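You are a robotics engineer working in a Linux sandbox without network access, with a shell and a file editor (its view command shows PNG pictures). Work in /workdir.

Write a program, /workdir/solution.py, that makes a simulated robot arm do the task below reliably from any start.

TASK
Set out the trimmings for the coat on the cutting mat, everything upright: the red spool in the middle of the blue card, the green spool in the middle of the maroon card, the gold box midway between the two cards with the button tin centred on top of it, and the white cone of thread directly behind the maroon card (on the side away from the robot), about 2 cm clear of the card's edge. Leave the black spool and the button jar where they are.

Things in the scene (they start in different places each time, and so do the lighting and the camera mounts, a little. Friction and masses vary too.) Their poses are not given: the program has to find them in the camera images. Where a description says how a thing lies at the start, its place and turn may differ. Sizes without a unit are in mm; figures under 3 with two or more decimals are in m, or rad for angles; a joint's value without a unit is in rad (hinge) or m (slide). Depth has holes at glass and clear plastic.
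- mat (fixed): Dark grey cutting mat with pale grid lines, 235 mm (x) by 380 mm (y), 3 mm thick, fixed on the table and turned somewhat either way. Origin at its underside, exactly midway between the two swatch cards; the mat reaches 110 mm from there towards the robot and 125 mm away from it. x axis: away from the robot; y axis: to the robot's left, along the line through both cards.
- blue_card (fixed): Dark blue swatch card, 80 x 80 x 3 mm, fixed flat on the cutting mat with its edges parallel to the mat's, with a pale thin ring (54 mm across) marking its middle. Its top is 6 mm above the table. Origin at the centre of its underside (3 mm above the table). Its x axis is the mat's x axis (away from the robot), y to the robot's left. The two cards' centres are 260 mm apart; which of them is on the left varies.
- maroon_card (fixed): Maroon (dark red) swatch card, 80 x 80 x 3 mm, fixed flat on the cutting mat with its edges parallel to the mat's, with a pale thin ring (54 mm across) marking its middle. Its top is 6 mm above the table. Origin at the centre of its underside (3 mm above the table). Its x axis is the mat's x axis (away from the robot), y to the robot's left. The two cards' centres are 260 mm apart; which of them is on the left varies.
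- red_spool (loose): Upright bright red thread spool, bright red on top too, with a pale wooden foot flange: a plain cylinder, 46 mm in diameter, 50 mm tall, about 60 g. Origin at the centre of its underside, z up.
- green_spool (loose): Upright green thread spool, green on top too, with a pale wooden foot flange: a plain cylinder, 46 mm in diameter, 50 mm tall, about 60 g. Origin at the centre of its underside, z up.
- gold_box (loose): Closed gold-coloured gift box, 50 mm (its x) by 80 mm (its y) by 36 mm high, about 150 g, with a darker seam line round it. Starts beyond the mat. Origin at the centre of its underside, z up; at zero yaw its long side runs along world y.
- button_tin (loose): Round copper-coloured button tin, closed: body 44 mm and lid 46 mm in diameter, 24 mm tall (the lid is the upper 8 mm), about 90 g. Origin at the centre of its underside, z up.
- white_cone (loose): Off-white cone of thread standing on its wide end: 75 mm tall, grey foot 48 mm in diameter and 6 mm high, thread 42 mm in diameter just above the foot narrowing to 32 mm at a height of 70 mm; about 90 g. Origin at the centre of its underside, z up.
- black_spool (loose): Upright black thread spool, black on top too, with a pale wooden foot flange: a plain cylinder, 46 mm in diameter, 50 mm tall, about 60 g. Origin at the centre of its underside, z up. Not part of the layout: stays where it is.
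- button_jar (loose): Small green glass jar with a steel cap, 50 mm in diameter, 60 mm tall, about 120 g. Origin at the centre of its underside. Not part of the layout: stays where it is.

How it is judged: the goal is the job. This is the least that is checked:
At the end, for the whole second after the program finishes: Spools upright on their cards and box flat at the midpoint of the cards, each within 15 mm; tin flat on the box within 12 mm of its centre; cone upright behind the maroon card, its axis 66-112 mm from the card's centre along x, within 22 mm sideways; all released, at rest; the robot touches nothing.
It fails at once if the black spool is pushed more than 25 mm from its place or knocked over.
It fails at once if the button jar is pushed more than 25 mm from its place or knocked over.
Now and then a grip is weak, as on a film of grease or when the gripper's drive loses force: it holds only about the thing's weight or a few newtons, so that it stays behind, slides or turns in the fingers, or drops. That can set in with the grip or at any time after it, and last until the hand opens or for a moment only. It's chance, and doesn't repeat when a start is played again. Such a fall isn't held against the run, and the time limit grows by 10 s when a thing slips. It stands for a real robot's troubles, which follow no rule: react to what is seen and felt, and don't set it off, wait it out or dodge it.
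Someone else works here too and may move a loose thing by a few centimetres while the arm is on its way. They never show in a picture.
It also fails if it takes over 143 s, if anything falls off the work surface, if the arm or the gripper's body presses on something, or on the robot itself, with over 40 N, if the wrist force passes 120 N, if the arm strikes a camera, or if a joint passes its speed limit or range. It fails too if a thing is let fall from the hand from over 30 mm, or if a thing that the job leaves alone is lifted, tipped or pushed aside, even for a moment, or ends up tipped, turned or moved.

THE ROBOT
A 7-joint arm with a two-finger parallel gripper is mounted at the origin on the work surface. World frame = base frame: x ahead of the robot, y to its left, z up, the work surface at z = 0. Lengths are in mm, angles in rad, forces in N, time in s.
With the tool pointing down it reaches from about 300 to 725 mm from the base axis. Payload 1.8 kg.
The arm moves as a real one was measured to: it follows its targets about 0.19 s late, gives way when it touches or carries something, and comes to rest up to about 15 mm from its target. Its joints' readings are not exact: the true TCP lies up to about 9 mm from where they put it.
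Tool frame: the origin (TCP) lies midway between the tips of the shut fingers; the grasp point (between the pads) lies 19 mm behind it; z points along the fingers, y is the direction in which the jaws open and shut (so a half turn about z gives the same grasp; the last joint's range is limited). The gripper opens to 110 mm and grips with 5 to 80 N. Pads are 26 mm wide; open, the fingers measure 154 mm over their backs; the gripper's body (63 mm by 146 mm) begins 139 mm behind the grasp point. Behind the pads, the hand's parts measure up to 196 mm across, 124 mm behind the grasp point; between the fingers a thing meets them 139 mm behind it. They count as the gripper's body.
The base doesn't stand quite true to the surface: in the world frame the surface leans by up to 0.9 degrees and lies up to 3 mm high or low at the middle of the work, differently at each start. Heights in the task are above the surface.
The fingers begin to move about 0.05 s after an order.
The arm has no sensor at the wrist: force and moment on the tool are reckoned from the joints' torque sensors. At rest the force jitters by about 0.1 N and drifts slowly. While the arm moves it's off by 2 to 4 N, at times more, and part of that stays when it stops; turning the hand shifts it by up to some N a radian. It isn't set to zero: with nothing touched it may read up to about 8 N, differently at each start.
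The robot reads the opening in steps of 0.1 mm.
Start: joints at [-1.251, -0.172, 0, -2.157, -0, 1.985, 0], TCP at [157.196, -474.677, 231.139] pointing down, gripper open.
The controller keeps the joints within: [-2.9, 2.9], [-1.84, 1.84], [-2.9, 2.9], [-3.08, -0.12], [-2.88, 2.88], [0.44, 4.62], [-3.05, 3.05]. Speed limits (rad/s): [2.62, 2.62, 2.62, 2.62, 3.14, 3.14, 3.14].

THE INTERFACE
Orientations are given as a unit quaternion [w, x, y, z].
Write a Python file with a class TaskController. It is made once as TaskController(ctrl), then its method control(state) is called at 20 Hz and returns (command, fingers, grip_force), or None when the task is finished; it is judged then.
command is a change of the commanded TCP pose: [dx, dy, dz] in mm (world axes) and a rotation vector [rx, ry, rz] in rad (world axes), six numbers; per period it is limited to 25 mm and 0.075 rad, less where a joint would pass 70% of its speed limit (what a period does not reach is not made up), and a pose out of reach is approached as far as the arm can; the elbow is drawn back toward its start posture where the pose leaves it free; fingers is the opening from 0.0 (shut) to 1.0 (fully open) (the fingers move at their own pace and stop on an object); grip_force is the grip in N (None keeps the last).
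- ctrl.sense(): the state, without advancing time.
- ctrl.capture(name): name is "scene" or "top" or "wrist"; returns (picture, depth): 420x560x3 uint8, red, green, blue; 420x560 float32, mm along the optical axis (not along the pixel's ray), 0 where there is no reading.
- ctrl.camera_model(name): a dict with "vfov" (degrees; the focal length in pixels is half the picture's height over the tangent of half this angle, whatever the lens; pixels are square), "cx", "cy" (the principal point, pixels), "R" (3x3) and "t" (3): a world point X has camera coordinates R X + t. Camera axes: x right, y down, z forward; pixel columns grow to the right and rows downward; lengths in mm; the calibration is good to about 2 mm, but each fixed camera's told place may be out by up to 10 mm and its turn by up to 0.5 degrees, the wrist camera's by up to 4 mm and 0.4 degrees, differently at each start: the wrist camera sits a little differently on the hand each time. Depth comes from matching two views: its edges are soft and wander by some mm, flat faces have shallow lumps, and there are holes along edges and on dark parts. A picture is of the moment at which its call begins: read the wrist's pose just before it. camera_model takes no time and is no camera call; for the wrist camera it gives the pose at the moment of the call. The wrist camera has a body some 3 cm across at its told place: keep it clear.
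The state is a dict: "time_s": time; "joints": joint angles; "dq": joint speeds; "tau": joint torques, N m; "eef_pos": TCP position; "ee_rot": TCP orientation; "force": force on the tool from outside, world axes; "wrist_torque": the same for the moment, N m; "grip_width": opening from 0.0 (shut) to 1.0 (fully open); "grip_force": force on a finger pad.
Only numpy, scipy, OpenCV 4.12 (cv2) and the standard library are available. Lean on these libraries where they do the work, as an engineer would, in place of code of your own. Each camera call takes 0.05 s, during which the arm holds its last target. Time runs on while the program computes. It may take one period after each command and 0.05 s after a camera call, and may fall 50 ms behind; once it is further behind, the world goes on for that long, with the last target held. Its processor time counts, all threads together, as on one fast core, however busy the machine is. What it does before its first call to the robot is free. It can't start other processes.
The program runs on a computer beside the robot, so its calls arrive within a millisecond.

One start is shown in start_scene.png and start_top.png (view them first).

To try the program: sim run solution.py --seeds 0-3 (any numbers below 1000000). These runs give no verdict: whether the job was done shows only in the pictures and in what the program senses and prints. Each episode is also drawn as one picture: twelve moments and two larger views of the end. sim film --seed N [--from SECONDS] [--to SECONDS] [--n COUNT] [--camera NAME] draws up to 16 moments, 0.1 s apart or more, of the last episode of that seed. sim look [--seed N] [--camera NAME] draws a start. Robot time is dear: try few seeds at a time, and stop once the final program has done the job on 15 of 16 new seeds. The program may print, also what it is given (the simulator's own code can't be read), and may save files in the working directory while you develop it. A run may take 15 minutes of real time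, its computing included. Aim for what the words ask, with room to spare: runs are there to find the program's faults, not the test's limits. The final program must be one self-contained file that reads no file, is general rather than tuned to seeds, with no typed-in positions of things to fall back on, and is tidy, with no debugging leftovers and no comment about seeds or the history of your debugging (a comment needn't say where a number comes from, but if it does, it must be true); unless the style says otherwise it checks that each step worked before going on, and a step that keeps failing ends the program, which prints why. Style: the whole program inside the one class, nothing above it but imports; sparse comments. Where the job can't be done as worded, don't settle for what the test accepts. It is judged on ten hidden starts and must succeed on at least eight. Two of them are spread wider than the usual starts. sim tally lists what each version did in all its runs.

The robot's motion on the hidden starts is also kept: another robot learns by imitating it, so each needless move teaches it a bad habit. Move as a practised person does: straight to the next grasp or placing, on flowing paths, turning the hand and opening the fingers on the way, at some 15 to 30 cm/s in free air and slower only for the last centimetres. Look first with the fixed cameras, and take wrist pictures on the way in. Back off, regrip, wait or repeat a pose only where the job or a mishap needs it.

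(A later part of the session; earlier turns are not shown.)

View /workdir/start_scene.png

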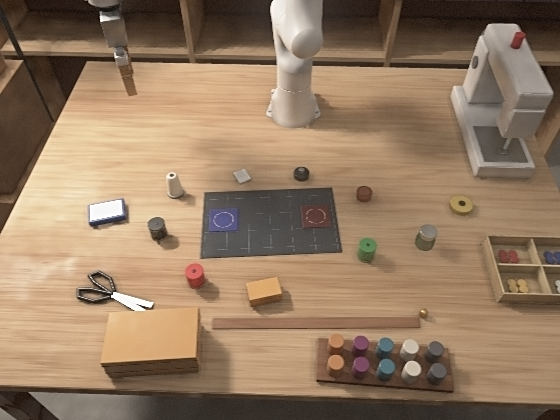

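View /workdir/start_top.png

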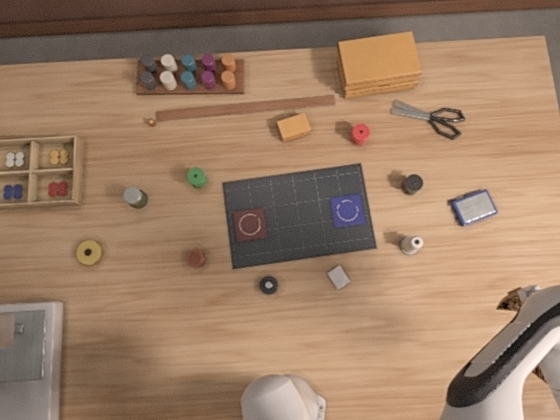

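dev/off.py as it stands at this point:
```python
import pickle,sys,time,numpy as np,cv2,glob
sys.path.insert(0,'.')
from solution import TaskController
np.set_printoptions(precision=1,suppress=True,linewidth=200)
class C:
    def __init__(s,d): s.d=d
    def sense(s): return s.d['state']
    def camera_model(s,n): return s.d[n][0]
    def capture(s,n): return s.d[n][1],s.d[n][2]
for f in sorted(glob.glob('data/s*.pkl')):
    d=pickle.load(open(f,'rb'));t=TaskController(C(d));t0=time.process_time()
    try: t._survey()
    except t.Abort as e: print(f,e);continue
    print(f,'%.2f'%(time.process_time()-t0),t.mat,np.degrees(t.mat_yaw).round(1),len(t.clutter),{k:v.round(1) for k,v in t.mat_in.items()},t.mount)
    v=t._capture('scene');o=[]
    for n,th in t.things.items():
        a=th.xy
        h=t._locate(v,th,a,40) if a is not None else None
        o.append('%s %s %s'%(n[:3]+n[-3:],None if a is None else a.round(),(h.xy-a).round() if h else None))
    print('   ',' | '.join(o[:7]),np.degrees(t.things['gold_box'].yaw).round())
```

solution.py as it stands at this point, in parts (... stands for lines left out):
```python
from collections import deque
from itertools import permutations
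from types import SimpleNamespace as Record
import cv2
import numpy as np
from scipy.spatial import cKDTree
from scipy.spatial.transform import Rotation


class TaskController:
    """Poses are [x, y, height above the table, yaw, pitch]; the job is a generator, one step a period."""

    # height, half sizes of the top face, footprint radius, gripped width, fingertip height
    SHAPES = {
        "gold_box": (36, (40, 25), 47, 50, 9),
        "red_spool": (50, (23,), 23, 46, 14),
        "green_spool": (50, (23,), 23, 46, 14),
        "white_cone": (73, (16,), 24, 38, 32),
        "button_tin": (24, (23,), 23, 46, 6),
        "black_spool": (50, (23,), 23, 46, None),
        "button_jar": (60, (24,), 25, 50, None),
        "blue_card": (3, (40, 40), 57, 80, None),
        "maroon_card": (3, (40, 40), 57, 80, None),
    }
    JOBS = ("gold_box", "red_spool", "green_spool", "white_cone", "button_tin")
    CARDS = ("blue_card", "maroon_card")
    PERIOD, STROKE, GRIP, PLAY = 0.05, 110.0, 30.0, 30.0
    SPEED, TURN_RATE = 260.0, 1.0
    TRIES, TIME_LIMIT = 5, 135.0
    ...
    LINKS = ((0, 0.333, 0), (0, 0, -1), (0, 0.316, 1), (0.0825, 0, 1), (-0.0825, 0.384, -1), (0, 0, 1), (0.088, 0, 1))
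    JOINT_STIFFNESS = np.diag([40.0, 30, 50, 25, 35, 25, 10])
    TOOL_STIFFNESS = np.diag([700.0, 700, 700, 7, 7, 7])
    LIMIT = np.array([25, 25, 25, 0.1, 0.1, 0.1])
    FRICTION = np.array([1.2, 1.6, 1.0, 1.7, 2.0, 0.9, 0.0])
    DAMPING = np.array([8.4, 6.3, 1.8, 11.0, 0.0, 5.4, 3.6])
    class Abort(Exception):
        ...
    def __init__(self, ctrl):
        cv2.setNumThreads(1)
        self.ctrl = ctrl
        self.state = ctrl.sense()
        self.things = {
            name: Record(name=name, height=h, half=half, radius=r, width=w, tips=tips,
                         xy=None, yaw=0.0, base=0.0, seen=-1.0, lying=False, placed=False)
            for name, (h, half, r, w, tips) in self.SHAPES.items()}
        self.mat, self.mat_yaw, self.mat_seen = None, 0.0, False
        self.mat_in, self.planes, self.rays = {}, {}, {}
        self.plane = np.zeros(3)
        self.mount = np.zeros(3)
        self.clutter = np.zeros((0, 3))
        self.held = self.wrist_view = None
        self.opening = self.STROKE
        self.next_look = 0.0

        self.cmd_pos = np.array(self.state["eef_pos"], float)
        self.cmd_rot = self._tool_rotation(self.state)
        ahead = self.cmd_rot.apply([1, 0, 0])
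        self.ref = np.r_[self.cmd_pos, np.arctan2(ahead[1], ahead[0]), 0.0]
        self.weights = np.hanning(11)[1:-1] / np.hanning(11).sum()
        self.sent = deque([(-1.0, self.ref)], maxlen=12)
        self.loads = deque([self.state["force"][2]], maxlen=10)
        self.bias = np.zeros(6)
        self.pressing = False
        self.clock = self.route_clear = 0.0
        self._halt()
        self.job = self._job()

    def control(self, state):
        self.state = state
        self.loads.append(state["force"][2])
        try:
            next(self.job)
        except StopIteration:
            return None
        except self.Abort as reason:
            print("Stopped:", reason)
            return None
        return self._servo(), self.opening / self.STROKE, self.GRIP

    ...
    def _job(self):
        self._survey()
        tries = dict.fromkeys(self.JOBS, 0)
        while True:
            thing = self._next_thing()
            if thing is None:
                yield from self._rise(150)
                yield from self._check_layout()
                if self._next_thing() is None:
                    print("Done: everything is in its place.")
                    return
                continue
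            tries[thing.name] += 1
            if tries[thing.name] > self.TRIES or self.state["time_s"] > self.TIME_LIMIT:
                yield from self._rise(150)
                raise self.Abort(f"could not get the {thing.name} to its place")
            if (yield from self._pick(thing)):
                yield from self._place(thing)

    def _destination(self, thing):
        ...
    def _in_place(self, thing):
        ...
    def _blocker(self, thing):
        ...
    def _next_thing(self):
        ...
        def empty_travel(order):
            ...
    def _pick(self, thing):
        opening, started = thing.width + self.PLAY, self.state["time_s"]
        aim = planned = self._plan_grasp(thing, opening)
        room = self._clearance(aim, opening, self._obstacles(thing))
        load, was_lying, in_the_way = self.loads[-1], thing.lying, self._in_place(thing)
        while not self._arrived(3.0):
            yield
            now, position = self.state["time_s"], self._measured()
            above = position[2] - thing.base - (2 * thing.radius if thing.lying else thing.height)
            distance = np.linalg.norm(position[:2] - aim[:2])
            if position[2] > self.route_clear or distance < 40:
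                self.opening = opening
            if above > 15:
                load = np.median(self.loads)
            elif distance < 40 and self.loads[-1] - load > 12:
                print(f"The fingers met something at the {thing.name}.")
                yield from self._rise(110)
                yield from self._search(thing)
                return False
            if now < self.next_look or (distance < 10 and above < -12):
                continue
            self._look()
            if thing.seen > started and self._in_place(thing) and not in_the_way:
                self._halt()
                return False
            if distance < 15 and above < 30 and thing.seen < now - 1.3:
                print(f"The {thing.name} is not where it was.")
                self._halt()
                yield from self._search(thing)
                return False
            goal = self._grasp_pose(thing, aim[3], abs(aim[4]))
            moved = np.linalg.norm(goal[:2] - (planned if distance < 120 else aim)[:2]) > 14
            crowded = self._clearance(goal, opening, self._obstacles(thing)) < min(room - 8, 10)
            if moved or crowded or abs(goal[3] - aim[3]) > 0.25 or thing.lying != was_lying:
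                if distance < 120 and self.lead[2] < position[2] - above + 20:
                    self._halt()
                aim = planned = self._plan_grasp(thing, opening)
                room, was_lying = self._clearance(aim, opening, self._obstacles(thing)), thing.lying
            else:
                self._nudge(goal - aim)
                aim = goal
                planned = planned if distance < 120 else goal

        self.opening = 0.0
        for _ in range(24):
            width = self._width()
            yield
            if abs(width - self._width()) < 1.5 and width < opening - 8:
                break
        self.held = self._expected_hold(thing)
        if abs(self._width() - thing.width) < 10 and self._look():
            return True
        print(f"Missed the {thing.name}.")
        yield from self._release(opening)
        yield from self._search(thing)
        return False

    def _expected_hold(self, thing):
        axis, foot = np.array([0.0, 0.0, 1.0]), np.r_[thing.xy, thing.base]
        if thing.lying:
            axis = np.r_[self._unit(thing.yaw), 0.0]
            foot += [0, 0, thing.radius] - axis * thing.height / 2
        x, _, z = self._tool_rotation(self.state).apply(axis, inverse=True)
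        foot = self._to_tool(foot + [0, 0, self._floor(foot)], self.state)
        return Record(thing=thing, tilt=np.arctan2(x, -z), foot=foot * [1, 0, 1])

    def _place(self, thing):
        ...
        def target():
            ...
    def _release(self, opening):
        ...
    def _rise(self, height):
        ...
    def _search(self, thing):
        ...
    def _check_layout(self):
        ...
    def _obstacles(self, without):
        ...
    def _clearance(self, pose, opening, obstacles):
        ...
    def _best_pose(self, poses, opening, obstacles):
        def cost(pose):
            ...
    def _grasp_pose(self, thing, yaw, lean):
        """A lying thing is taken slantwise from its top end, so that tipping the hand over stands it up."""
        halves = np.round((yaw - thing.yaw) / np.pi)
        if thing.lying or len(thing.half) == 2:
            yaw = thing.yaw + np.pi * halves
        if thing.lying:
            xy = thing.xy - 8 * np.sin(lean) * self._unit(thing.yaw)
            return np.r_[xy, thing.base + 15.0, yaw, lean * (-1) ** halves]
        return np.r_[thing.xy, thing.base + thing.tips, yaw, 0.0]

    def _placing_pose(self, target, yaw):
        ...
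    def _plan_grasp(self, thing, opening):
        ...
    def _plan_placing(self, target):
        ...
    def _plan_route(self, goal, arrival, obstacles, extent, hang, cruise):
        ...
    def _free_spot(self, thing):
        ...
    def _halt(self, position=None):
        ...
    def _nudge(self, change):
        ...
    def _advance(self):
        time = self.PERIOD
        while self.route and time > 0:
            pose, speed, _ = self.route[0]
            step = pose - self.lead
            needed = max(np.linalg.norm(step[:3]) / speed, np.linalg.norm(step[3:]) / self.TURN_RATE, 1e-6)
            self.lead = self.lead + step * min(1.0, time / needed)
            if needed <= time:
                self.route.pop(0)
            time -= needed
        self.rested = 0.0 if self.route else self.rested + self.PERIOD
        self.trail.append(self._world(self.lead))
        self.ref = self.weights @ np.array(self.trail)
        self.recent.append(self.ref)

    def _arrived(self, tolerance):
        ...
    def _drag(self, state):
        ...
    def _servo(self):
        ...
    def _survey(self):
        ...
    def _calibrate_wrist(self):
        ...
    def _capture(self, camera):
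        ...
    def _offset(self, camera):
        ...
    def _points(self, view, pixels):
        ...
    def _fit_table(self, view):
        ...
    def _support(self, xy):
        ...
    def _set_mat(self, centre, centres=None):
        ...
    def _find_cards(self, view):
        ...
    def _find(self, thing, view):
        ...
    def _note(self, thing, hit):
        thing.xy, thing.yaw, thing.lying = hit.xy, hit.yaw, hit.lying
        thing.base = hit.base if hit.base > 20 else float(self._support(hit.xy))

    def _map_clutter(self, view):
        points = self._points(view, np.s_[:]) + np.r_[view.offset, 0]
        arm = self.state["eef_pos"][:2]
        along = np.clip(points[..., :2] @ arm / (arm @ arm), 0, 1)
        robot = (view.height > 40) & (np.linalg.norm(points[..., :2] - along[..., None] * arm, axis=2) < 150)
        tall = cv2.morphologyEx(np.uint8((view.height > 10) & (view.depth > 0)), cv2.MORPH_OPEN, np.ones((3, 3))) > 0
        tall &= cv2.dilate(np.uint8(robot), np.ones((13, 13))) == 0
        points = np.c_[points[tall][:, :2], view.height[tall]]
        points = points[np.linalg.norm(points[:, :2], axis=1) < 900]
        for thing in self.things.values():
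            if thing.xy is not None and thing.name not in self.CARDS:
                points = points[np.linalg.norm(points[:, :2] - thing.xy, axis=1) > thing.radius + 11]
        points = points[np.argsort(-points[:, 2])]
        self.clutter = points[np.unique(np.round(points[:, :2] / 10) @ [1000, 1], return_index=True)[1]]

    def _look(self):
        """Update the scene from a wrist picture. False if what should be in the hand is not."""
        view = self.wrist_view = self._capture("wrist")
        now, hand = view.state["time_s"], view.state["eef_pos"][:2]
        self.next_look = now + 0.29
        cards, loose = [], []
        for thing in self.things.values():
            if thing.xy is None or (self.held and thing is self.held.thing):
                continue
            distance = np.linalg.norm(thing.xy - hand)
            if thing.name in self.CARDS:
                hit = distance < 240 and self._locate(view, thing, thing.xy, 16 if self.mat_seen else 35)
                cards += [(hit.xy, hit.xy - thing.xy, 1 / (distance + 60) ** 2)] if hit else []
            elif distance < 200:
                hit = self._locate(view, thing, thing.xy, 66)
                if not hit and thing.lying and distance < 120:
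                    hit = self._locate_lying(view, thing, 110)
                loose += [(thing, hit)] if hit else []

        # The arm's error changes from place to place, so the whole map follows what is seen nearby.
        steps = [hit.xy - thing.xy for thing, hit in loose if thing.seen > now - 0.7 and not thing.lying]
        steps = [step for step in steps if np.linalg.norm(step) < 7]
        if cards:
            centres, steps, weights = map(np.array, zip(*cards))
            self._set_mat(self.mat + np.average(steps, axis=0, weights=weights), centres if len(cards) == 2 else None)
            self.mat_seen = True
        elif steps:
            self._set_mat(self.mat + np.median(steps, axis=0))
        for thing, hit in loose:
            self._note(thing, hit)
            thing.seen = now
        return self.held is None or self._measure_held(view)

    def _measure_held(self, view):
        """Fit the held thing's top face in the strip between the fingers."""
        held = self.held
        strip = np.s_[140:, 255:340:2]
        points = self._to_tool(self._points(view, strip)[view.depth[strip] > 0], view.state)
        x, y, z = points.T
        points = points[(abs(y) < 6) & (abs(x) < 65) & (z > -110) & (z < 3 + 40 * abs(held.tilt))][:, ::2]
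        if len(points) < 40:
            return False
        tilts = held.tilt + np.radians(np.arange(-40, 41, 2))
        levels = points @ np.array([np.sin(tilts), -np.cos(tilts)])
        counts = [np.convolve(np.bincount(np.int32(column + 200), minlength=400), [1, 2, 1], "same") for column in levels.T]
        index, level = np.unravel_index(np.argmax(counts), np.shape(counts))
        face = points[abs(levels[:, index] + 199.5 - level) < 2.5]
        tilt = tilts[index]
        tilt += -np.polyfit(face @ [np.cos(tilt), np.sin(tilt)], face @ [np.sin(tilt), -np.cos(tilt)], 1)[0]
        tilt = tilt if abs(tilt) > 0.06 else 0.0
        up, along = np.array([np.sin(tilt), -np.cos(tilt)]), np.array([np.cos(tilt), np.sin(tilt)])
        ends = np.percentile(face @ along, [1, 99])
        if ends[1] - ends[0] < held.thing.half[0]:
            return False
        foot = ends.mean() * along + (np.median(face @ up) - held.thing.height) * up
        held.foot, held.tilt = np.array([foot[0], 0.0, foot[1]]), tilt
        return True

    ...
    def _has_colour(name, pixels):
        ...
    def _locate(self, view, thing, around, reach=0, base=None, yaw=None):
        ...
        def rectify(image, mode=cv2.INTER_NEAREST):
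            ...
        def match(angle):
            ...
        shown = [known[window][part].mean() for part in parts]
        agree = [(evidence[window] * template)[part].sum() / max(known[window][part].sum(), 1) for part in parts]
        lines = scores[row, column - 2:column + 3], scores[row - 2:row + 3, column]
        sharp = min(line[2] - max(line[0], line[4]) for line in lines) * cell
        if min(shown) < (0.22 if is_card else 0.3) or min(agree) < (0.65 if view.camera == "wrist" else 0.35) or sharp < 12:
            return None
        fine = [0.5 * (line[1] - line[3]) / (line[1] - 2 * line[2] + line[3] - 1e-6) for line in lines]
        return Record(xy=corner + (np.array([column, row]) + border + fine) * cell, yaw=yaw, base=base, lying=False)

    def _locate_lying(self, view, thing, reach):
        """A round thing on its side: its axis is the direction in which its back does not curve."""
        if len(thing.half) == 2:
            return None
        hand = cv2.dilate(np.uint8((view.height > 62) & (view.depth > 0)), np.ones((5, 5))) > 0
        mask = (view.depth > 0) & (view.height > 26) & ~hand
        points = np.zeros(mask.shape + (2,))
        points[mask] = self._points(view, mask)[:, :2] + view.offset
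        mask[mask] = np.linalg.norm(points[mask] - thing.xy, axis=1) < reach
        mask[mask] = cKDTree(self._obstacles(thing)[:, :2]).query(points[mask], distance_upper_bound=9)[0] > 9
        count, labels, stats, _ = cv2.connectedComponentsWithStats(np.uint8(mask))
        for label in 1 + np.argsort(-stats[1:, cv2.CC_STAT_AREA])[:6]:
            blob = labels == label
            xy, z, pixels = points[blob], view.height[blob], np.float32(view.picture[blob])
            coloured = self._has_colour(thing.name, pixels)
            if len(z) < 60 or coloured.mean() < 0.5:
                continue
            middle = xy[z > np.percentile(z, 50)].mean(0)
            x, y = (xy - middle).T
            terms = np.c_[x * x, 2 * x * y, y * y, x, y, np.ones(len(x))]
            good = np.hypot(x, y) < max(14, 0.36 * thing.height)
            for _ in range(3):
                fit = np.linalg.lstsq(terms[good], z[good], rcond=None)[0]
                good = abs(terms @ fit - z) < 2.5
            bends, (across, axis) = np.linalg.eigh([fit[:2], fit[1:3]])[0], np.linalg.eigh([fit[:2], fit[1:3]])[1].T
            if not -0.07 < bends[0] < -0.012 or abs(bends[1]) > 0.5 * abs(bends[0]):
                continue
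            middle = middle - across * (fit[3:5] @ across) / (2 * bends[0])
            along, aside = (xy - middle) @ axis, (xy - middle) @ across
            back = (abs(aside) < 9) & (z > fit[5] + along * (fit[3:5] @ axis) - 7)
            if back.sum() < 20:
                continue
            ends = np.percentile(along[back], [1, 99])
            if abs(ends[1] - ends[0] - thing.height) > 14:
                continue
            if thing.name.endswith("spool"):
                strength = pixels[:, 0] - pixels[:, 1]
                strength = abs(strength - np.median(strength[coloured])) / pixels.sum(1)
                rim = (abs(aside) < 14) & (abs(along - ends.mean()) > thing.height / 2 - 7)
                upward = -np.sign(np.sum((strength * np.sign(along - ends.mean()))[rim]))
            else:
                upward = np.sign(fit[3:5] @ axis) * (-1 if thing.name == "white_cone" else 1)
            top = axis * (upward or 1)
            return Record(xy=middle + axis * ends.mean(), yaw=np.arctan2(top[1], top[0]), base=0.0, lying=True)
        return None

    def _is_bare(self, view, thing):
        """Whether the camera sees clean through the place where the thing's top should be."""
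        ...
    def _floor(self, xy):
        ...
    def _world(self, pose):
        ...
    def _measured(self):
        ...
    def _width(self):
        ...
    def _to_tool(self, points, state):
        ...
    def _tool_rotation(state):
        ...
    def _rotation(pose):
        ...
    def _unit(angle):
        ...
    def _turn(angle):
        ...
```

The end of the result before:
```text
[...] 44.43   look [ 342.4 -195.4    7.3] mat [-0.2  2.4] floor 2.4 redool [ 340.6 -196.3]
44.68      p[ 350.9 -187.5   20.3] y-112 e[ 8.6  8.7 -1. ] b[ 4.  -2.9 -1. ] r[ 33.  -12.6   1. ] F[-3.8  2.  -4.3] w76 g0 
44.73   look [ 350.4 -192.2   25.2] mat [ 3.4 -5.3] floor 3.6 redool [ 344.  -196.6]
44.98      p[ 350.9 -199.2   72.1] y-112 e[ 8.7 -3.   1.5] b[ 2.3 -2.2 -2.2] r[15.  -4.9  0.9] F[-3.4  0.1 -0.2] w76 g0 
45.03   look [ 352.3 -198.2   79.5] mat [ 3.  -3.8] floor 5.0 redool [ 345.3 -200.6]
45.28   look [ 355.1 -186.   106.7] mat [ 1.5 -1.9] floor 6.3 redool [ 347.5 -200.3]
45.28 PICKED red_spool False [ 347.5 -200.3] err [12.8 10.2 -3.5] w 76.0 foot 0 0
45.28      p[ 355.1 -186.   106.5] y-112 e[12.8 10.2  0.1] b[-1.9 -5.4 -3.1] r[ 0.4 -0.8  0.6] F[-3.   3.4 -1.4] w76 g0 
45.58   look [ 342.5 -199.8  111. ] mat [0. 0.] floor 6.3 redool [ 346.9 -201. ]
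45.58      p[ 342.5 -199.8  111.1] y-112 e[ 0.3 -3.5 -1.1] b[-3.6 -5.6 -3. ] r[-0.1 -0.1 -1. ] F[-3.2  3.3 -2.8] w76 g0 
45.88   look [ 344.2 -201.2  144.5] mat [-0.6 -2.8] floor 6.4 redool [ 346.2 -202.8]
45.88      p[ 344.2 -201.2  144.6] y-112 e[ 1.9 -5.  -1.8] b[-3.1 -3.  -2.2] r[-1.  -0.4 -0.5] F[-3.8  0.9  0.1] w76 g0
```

```bash
cd /workdir; cat > dev/ly.py <<'E'
import pickle,sys,glob,cv2,numpy as np
sys.path.insert(0,'.')
from solution import TaskController,Record
np.set_printoptions(precision=1,suppress=True)
P=sum([pickle.load(open(f,'rb')) for f in sorted(glob.glob('data/pic_490_32_*'))],[])
class C:
    i=0
    def sense(s): return P[s.i][1]
    def camera_model(s,n): return P[s.i][2]
    def capture(s,n): s.i+=1; return P[s.i-1][3:]
c=C();t=TaskController(c);t._survey();th=t.things['red_spool'];th.xy=np.array([345.,-200]);o=[]
for i,p in enumerate(P):
    if p[1]['time_s']<39.9: continue
    c.i=i;v=t._capture(p[0]);h=t._locate_lying(v,th,110)
    print(p[0],round(p[1]['time_s'],1),h and (h.xy,round(np.degrees(h.yaw)),round(getattr(h,'evidence',0))))
    q=v.rotation@(np.r_[th.xy-v.offset,28]-v.origin);u,w=np.int32(q[:2]/q[2]*v.focal+v.centre);r=55 if p[0]=='wrist' else 20
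    hh=cv2.applyColorMap(np.clip(v.height*5,0,255).astype('u1'),cv2.COLORMAP_TURBO);hh[v.depth==0]=0
    o.append(np.vstack([cv2.resize(a[w-r:w+r,u-r:u+r],(220,220),interpolation=0) for a in(v.picture[...,::-1],hh)]))
o=o[:21];o+=[o[0]*0]*(21-len(o));cv2.imwrite('pics/d.png',np.vstack([np.hstack(o[k:k+7]) for k in(0,7,14)]))
E
python3 dev/ly.py
```

View /workdir/pics/d.png

```text
wrist 40.2 (array([ 345.6, -200.6]), -111, 0)
wrist 40.5 (array([ 345.6, -200.6]), -112, 0)
top 40.7 None
scene 40.8 (array([ 343.2, -190. ]), -111, 0)
wrist 40.8 (array([ 345.4, -201.2]), -112, 0)
wrist 41.1 (array([ 345.3, -201.4]), -112, 0)
wrist 41.4 (array([ 344.3, -200.4]), -112, 0)
wrist 41.7 (array([ 342.8, -198.2]), -113, 0)
wrist 42.0 (array([ 341.1, -194.8]), 68, 0)
wrist 42.3 (array([ 339.8, -195.9]), 69, 0)
wrist 42.6 (array([ 341.9, -195.7]), 68, 0)
wrist 42.9 (array([ 344.5, -198.1]), -112, 0)
wrist 43.2 (array([ 346.9, -198.6]), -112, 0)
wrist 43.5 (array([ 346.3, -198.3]), -112, 0)
wrist 43.8 (array([ 343.5, -197.6]), -112, 0)
wrist 44.1 (array([ 342. , -193.5]), 68, 0)
wrist 44.4 (array([ 340.6, -196.3]), 68, 0)
wrist 44.7 (array([ 344. , -196.6]), -112, 0)
wrist 45.0 (array([ 345.3, -200.6]), -112, 0)
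wrist 45.3 (array([ 347.5, -200.3]), -112, 0)
wrist 45.6 (array([ 346.9, -201. ]), -112, 0)
wrist 45.9 (array([ 346.2, -202.8]), -112, 0)
```

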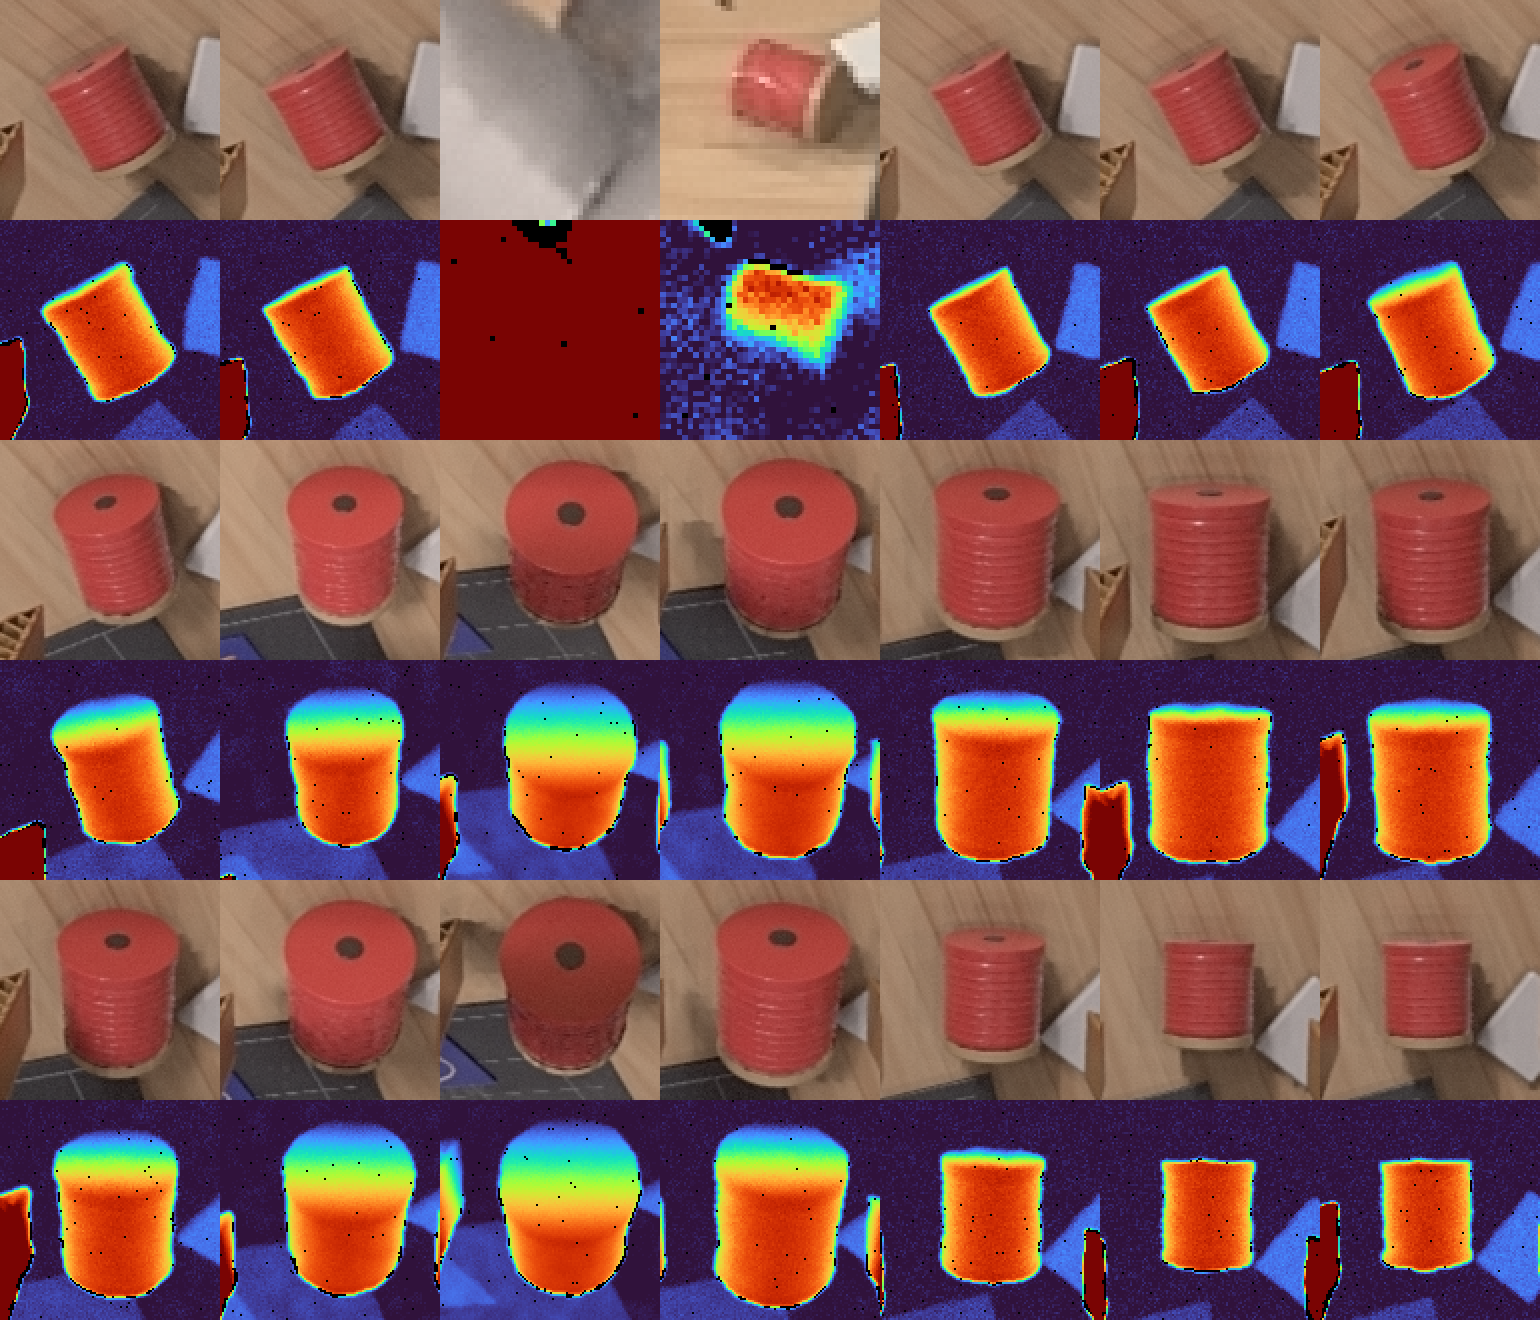

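```bash
cd /workdir; python3 - <<'E'
s=open('solution.py').read()
def between(a,b,new):
    global s
    i=s.index(a); j=s.index(b,i); s=s[:i]+new+s[j:]
def rep(a,b):
    global s
    assert s.count(a)==1,(a,s.count(a)); s=s.replace(a,b)
between('''            if thing.name.endswith("spool"):''','''        return None

    def _is_bare''','''            if thing.name.endswith("spool"):
                tint = (pixels[:, 0] - pixels[:, 1]) / pixels.sum(1)
                pale = abs(tint - np.median(tint[coloured]))
                rims = [(abs(aside) < 14) & (abs(along - end) < 5) for end in ends]
                vote = 10 * (np.median(pale[rims[0]]) - np.median(pale[rims[1]]))
            else:
                vote = 10 * (fit[3:5] @ axis) * (-1 if thing.name == "white_cone" else 1)
            # Which end is the top is decided by all the pictures taken since it fell.
            votes = vote * axis + (thing.votes if thing.lying else 0)
            top = axis if votes @ axis > 0 else -axis
            return Record(xy=middle + axis * ends.mean(), yaw=np.arctan2(top[1], top[0]),
                          base=0.0, lying=True, votes=votes)
''')
rep("            bends, (across, axis) = np.linalg.eigh([fit[:2], fit[1:3]])[0], np.linalg.eigh([fit[:2], fit[1:3]])[1].T\n","            bends, directions = np.linalg.eigh([fit[:2], fit[1:3]])\n            across, axis = directions.T\n")
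rep("base=base, lying=False)","base=base, lying=False, votes=0)")
rep("thing.xy, thing.yaw, thing.lying = hit.xy, hit.yaw, hit.lying","thing.xy, thing.yaw, thing.lying, thing.votes = hit.xy, hit.yaw, hit.lying, hit.votes")
rep("lying=False, placed=False)","lying=False, votes=0, placed=False)")
rep('''            axis = np.r_[self._unit(thing.yaw), 0.0]
            foot += [0, 0, thing.radius] - axis * thing.height / 2
''','''            axis = np.r_[self._unit(thing.yaw), (thing.half[0] - thing.radius) / thing.height]
            foot += np.r_[-axis[:2] * thing.height / 2, thing.radius]
''')
rep("foot=foot * [1, 0, 1])","foot=foot * [1, 0, 1], slantwise=thing.lying)")
rep("return self.held is None or self._measure_held(view)","return self.held is None or self.held.slantwise or self._measure_held(view)")
rep("(z < 3 + 40 * abs(held.tilt))","(z < 3 + 20 * abs(held.tilt))")
rep("if moved or crowded or abs(goal[3] - aim[3]) > 0.25 or thing.lying != was_lying:\n","""if moved or crowded or np.linalg.norm(goal[3:] - aim[3:]) > 0.25:
                plans += 1
                if plans > 8:
                    print(f"The {thing.name} keeps moving.")
                    self._halt()
                    return False
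""")
rep("room, was_lying = self._clearance(aim, opening, self._obstacles(thing)), thing.lying","room = self._clearance(aim, opening, self._obstacles(thing))")
rep("load, was_lying, in_the_way = self.loads[-1], thing.lying, self._in_place(thing)","load, plans, in_the_way = self.loads[-1], 1, self._in_place(thing)")
rep("self._grasp_pose(thing, aim[3], abs(aim[4]))","self._grasp_pose(thing, aim[3], abs(aim[4]) or 0.8)")
rep("np.linalg.norm(step[3:]) / self.TURN_RATE, 1e-6)","np.hypot(step[3], 1.7 * step[4]) / self.TURN_RATE, 1e-6)")
rep(''' or self.state["time_s"] > self.TIME_LIMIT:''',":")
rep('''        try:
            next(self.job)
''','''        try:
            if state["time_s"] > self.TIME_LIMIT:
                raise self.Abort("out of time")
            next(self.job)
''')
rep("5, 135.0","5, 141.0")
rep('''"button_tin": (24, (23,), 23, 46, 6)''','''"button_tin": (24, (23,), 23, 46, 8)''')
rep('''47, 50, 9)''','''47, 50, 11)''')
rep('''        tall = cv2.morphologyEx(np.uint8((view.height > 10) & (view.depth > 0)), cv2.MORPH_OPEN, np.ones((3, 3))) > 0
''','''        raised = view.height - self._support(points[..., :2].reshape(-1, 2)).reshape(robot.shape)
        tall = (cv2.medianBlur(np.float32(raised * (view.depth > 0)), 5) > 5.5) & (view.depth > 0)
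''')
rep("> thing.radius + 11]","> thing.radius + 12]")
rep("np.r_[xy, thing.base + 15.0, yaw","np.r_[xy, thing.base + 17.0, yaw")
rep("thing.xy - 8 * np.sin(lean)","thing.xy - 6 * np.sin(lean)")
open('solution.py','w').write(s)
E
sed -i "s/round(getattr(h,'evidence',0))/h.votes/" dev/ly.py; python3 dev/ly.py; cat > dev/cl.py <<'E'
import pickle,sys,numpy as np,cv2,glob
sys.path.insert(0,'.')
from solution import TaskController
class C:
    def __init__(s,d): s.d=d
    def sense(s): return s.d['state']
    def camera_model(s,n): return s.d[n][0]
    def capture(s,n): return s.d[n][1],s.d[n][2]
o=[]
for f in sorted(glob.glob('data/s*.pkl')):
    t=TaskController(C(pickle.load(open(f,'rb'))));t._survey();im=np.zeros((330,500,3),'u1')
    for x,y,h in t._obstacles(None): cv2.circle(im,(int(250-y/3),int(320-x/3)),1,cv2.applyColorMap(np.uint8([[min(40+h*3,255)]]),cv2.COLORMAP_TURBO)[0,0].tolist(),-1)
    o.append(im)
cv2.imwrite('pics/d.png',np.vstack([np.hstack(o[k:k+3]) for k in(0,3,6,9)]))
E
python3 dev/cl.py
```

View /workdir/pics/d.png

```text
wrist 40.2 (array([ 345.6, -200.6]), -111, array([-0.7, -1.9]))
wrist 40.5 (array([ 345.6, -200.6]), -112, array([-0.8, -1.9]))
top 40.7 None
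scene 40.8 (array([ 343.2, -190. ]), -111, array([-0.5, -1.2]))
wrist 40.8 (array([ 345.4, -201.2]), -112, array([-0.8, -1.9]))
wrist 41.1 (array([ 345.3, -201.4]), -112, array([-0.7, -1.9]))
wrist 41.4 (array([ 344.3, -200.4]), -112, array([-0.8, -1.9]))
wrist 41.7 (array([ 342.8, -198.2]), -113, array([-1. , -2.3]))
wrist 42.0 (array([ 341.1, -194.8]), -112, array([-1. , -2.5]))
wrist 42.3 (array([ 339.8, -195.9]), -111, array([-0.6, -1.5]))
wrist 42.6 (array([ 341.9, -195.7]), -112, array([-1. , -2.4]))
wrist 42.9 (array([ 344.5, -198.1]), -112, array([-1. , -2.4]))
wrist 43.2 (array([ 346.9, -198.6]), -112, array([-0.8, -2. ]))
wrist 43.5 (array([ 346.3, -198.3]), -112, array([-0.8, -2.1]))
wrist 43.8 (array([ 343.5, -197.6]), -112, array([-1. , -2.4]))
wrist 44.1 (array([ 342. , -193.5]), -112, array([-1. , -2.5]))
wrist 44.4 (array([ 340.6, -196.3]), -112, array([-0.6, -1.5]))
wrist 44.7 (array([ 344. , -196.6]), -112, array([-1.1, -2.6]))
wrist 45.0 (array([ 345.3, -200.6]), -112, array([-0.7, -1.8]))
wrist 45.3 (array([ 347.5, -200.3]), -112, array([-0.8, -2.1]))
wrist 45.6 (array([ 346.9, -201. ]), -112, array([-0.8, -2. ]))
wrist 45.9 (array([ 346.2, -202.8]), -112, array([-0.8, -1.9]))
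```

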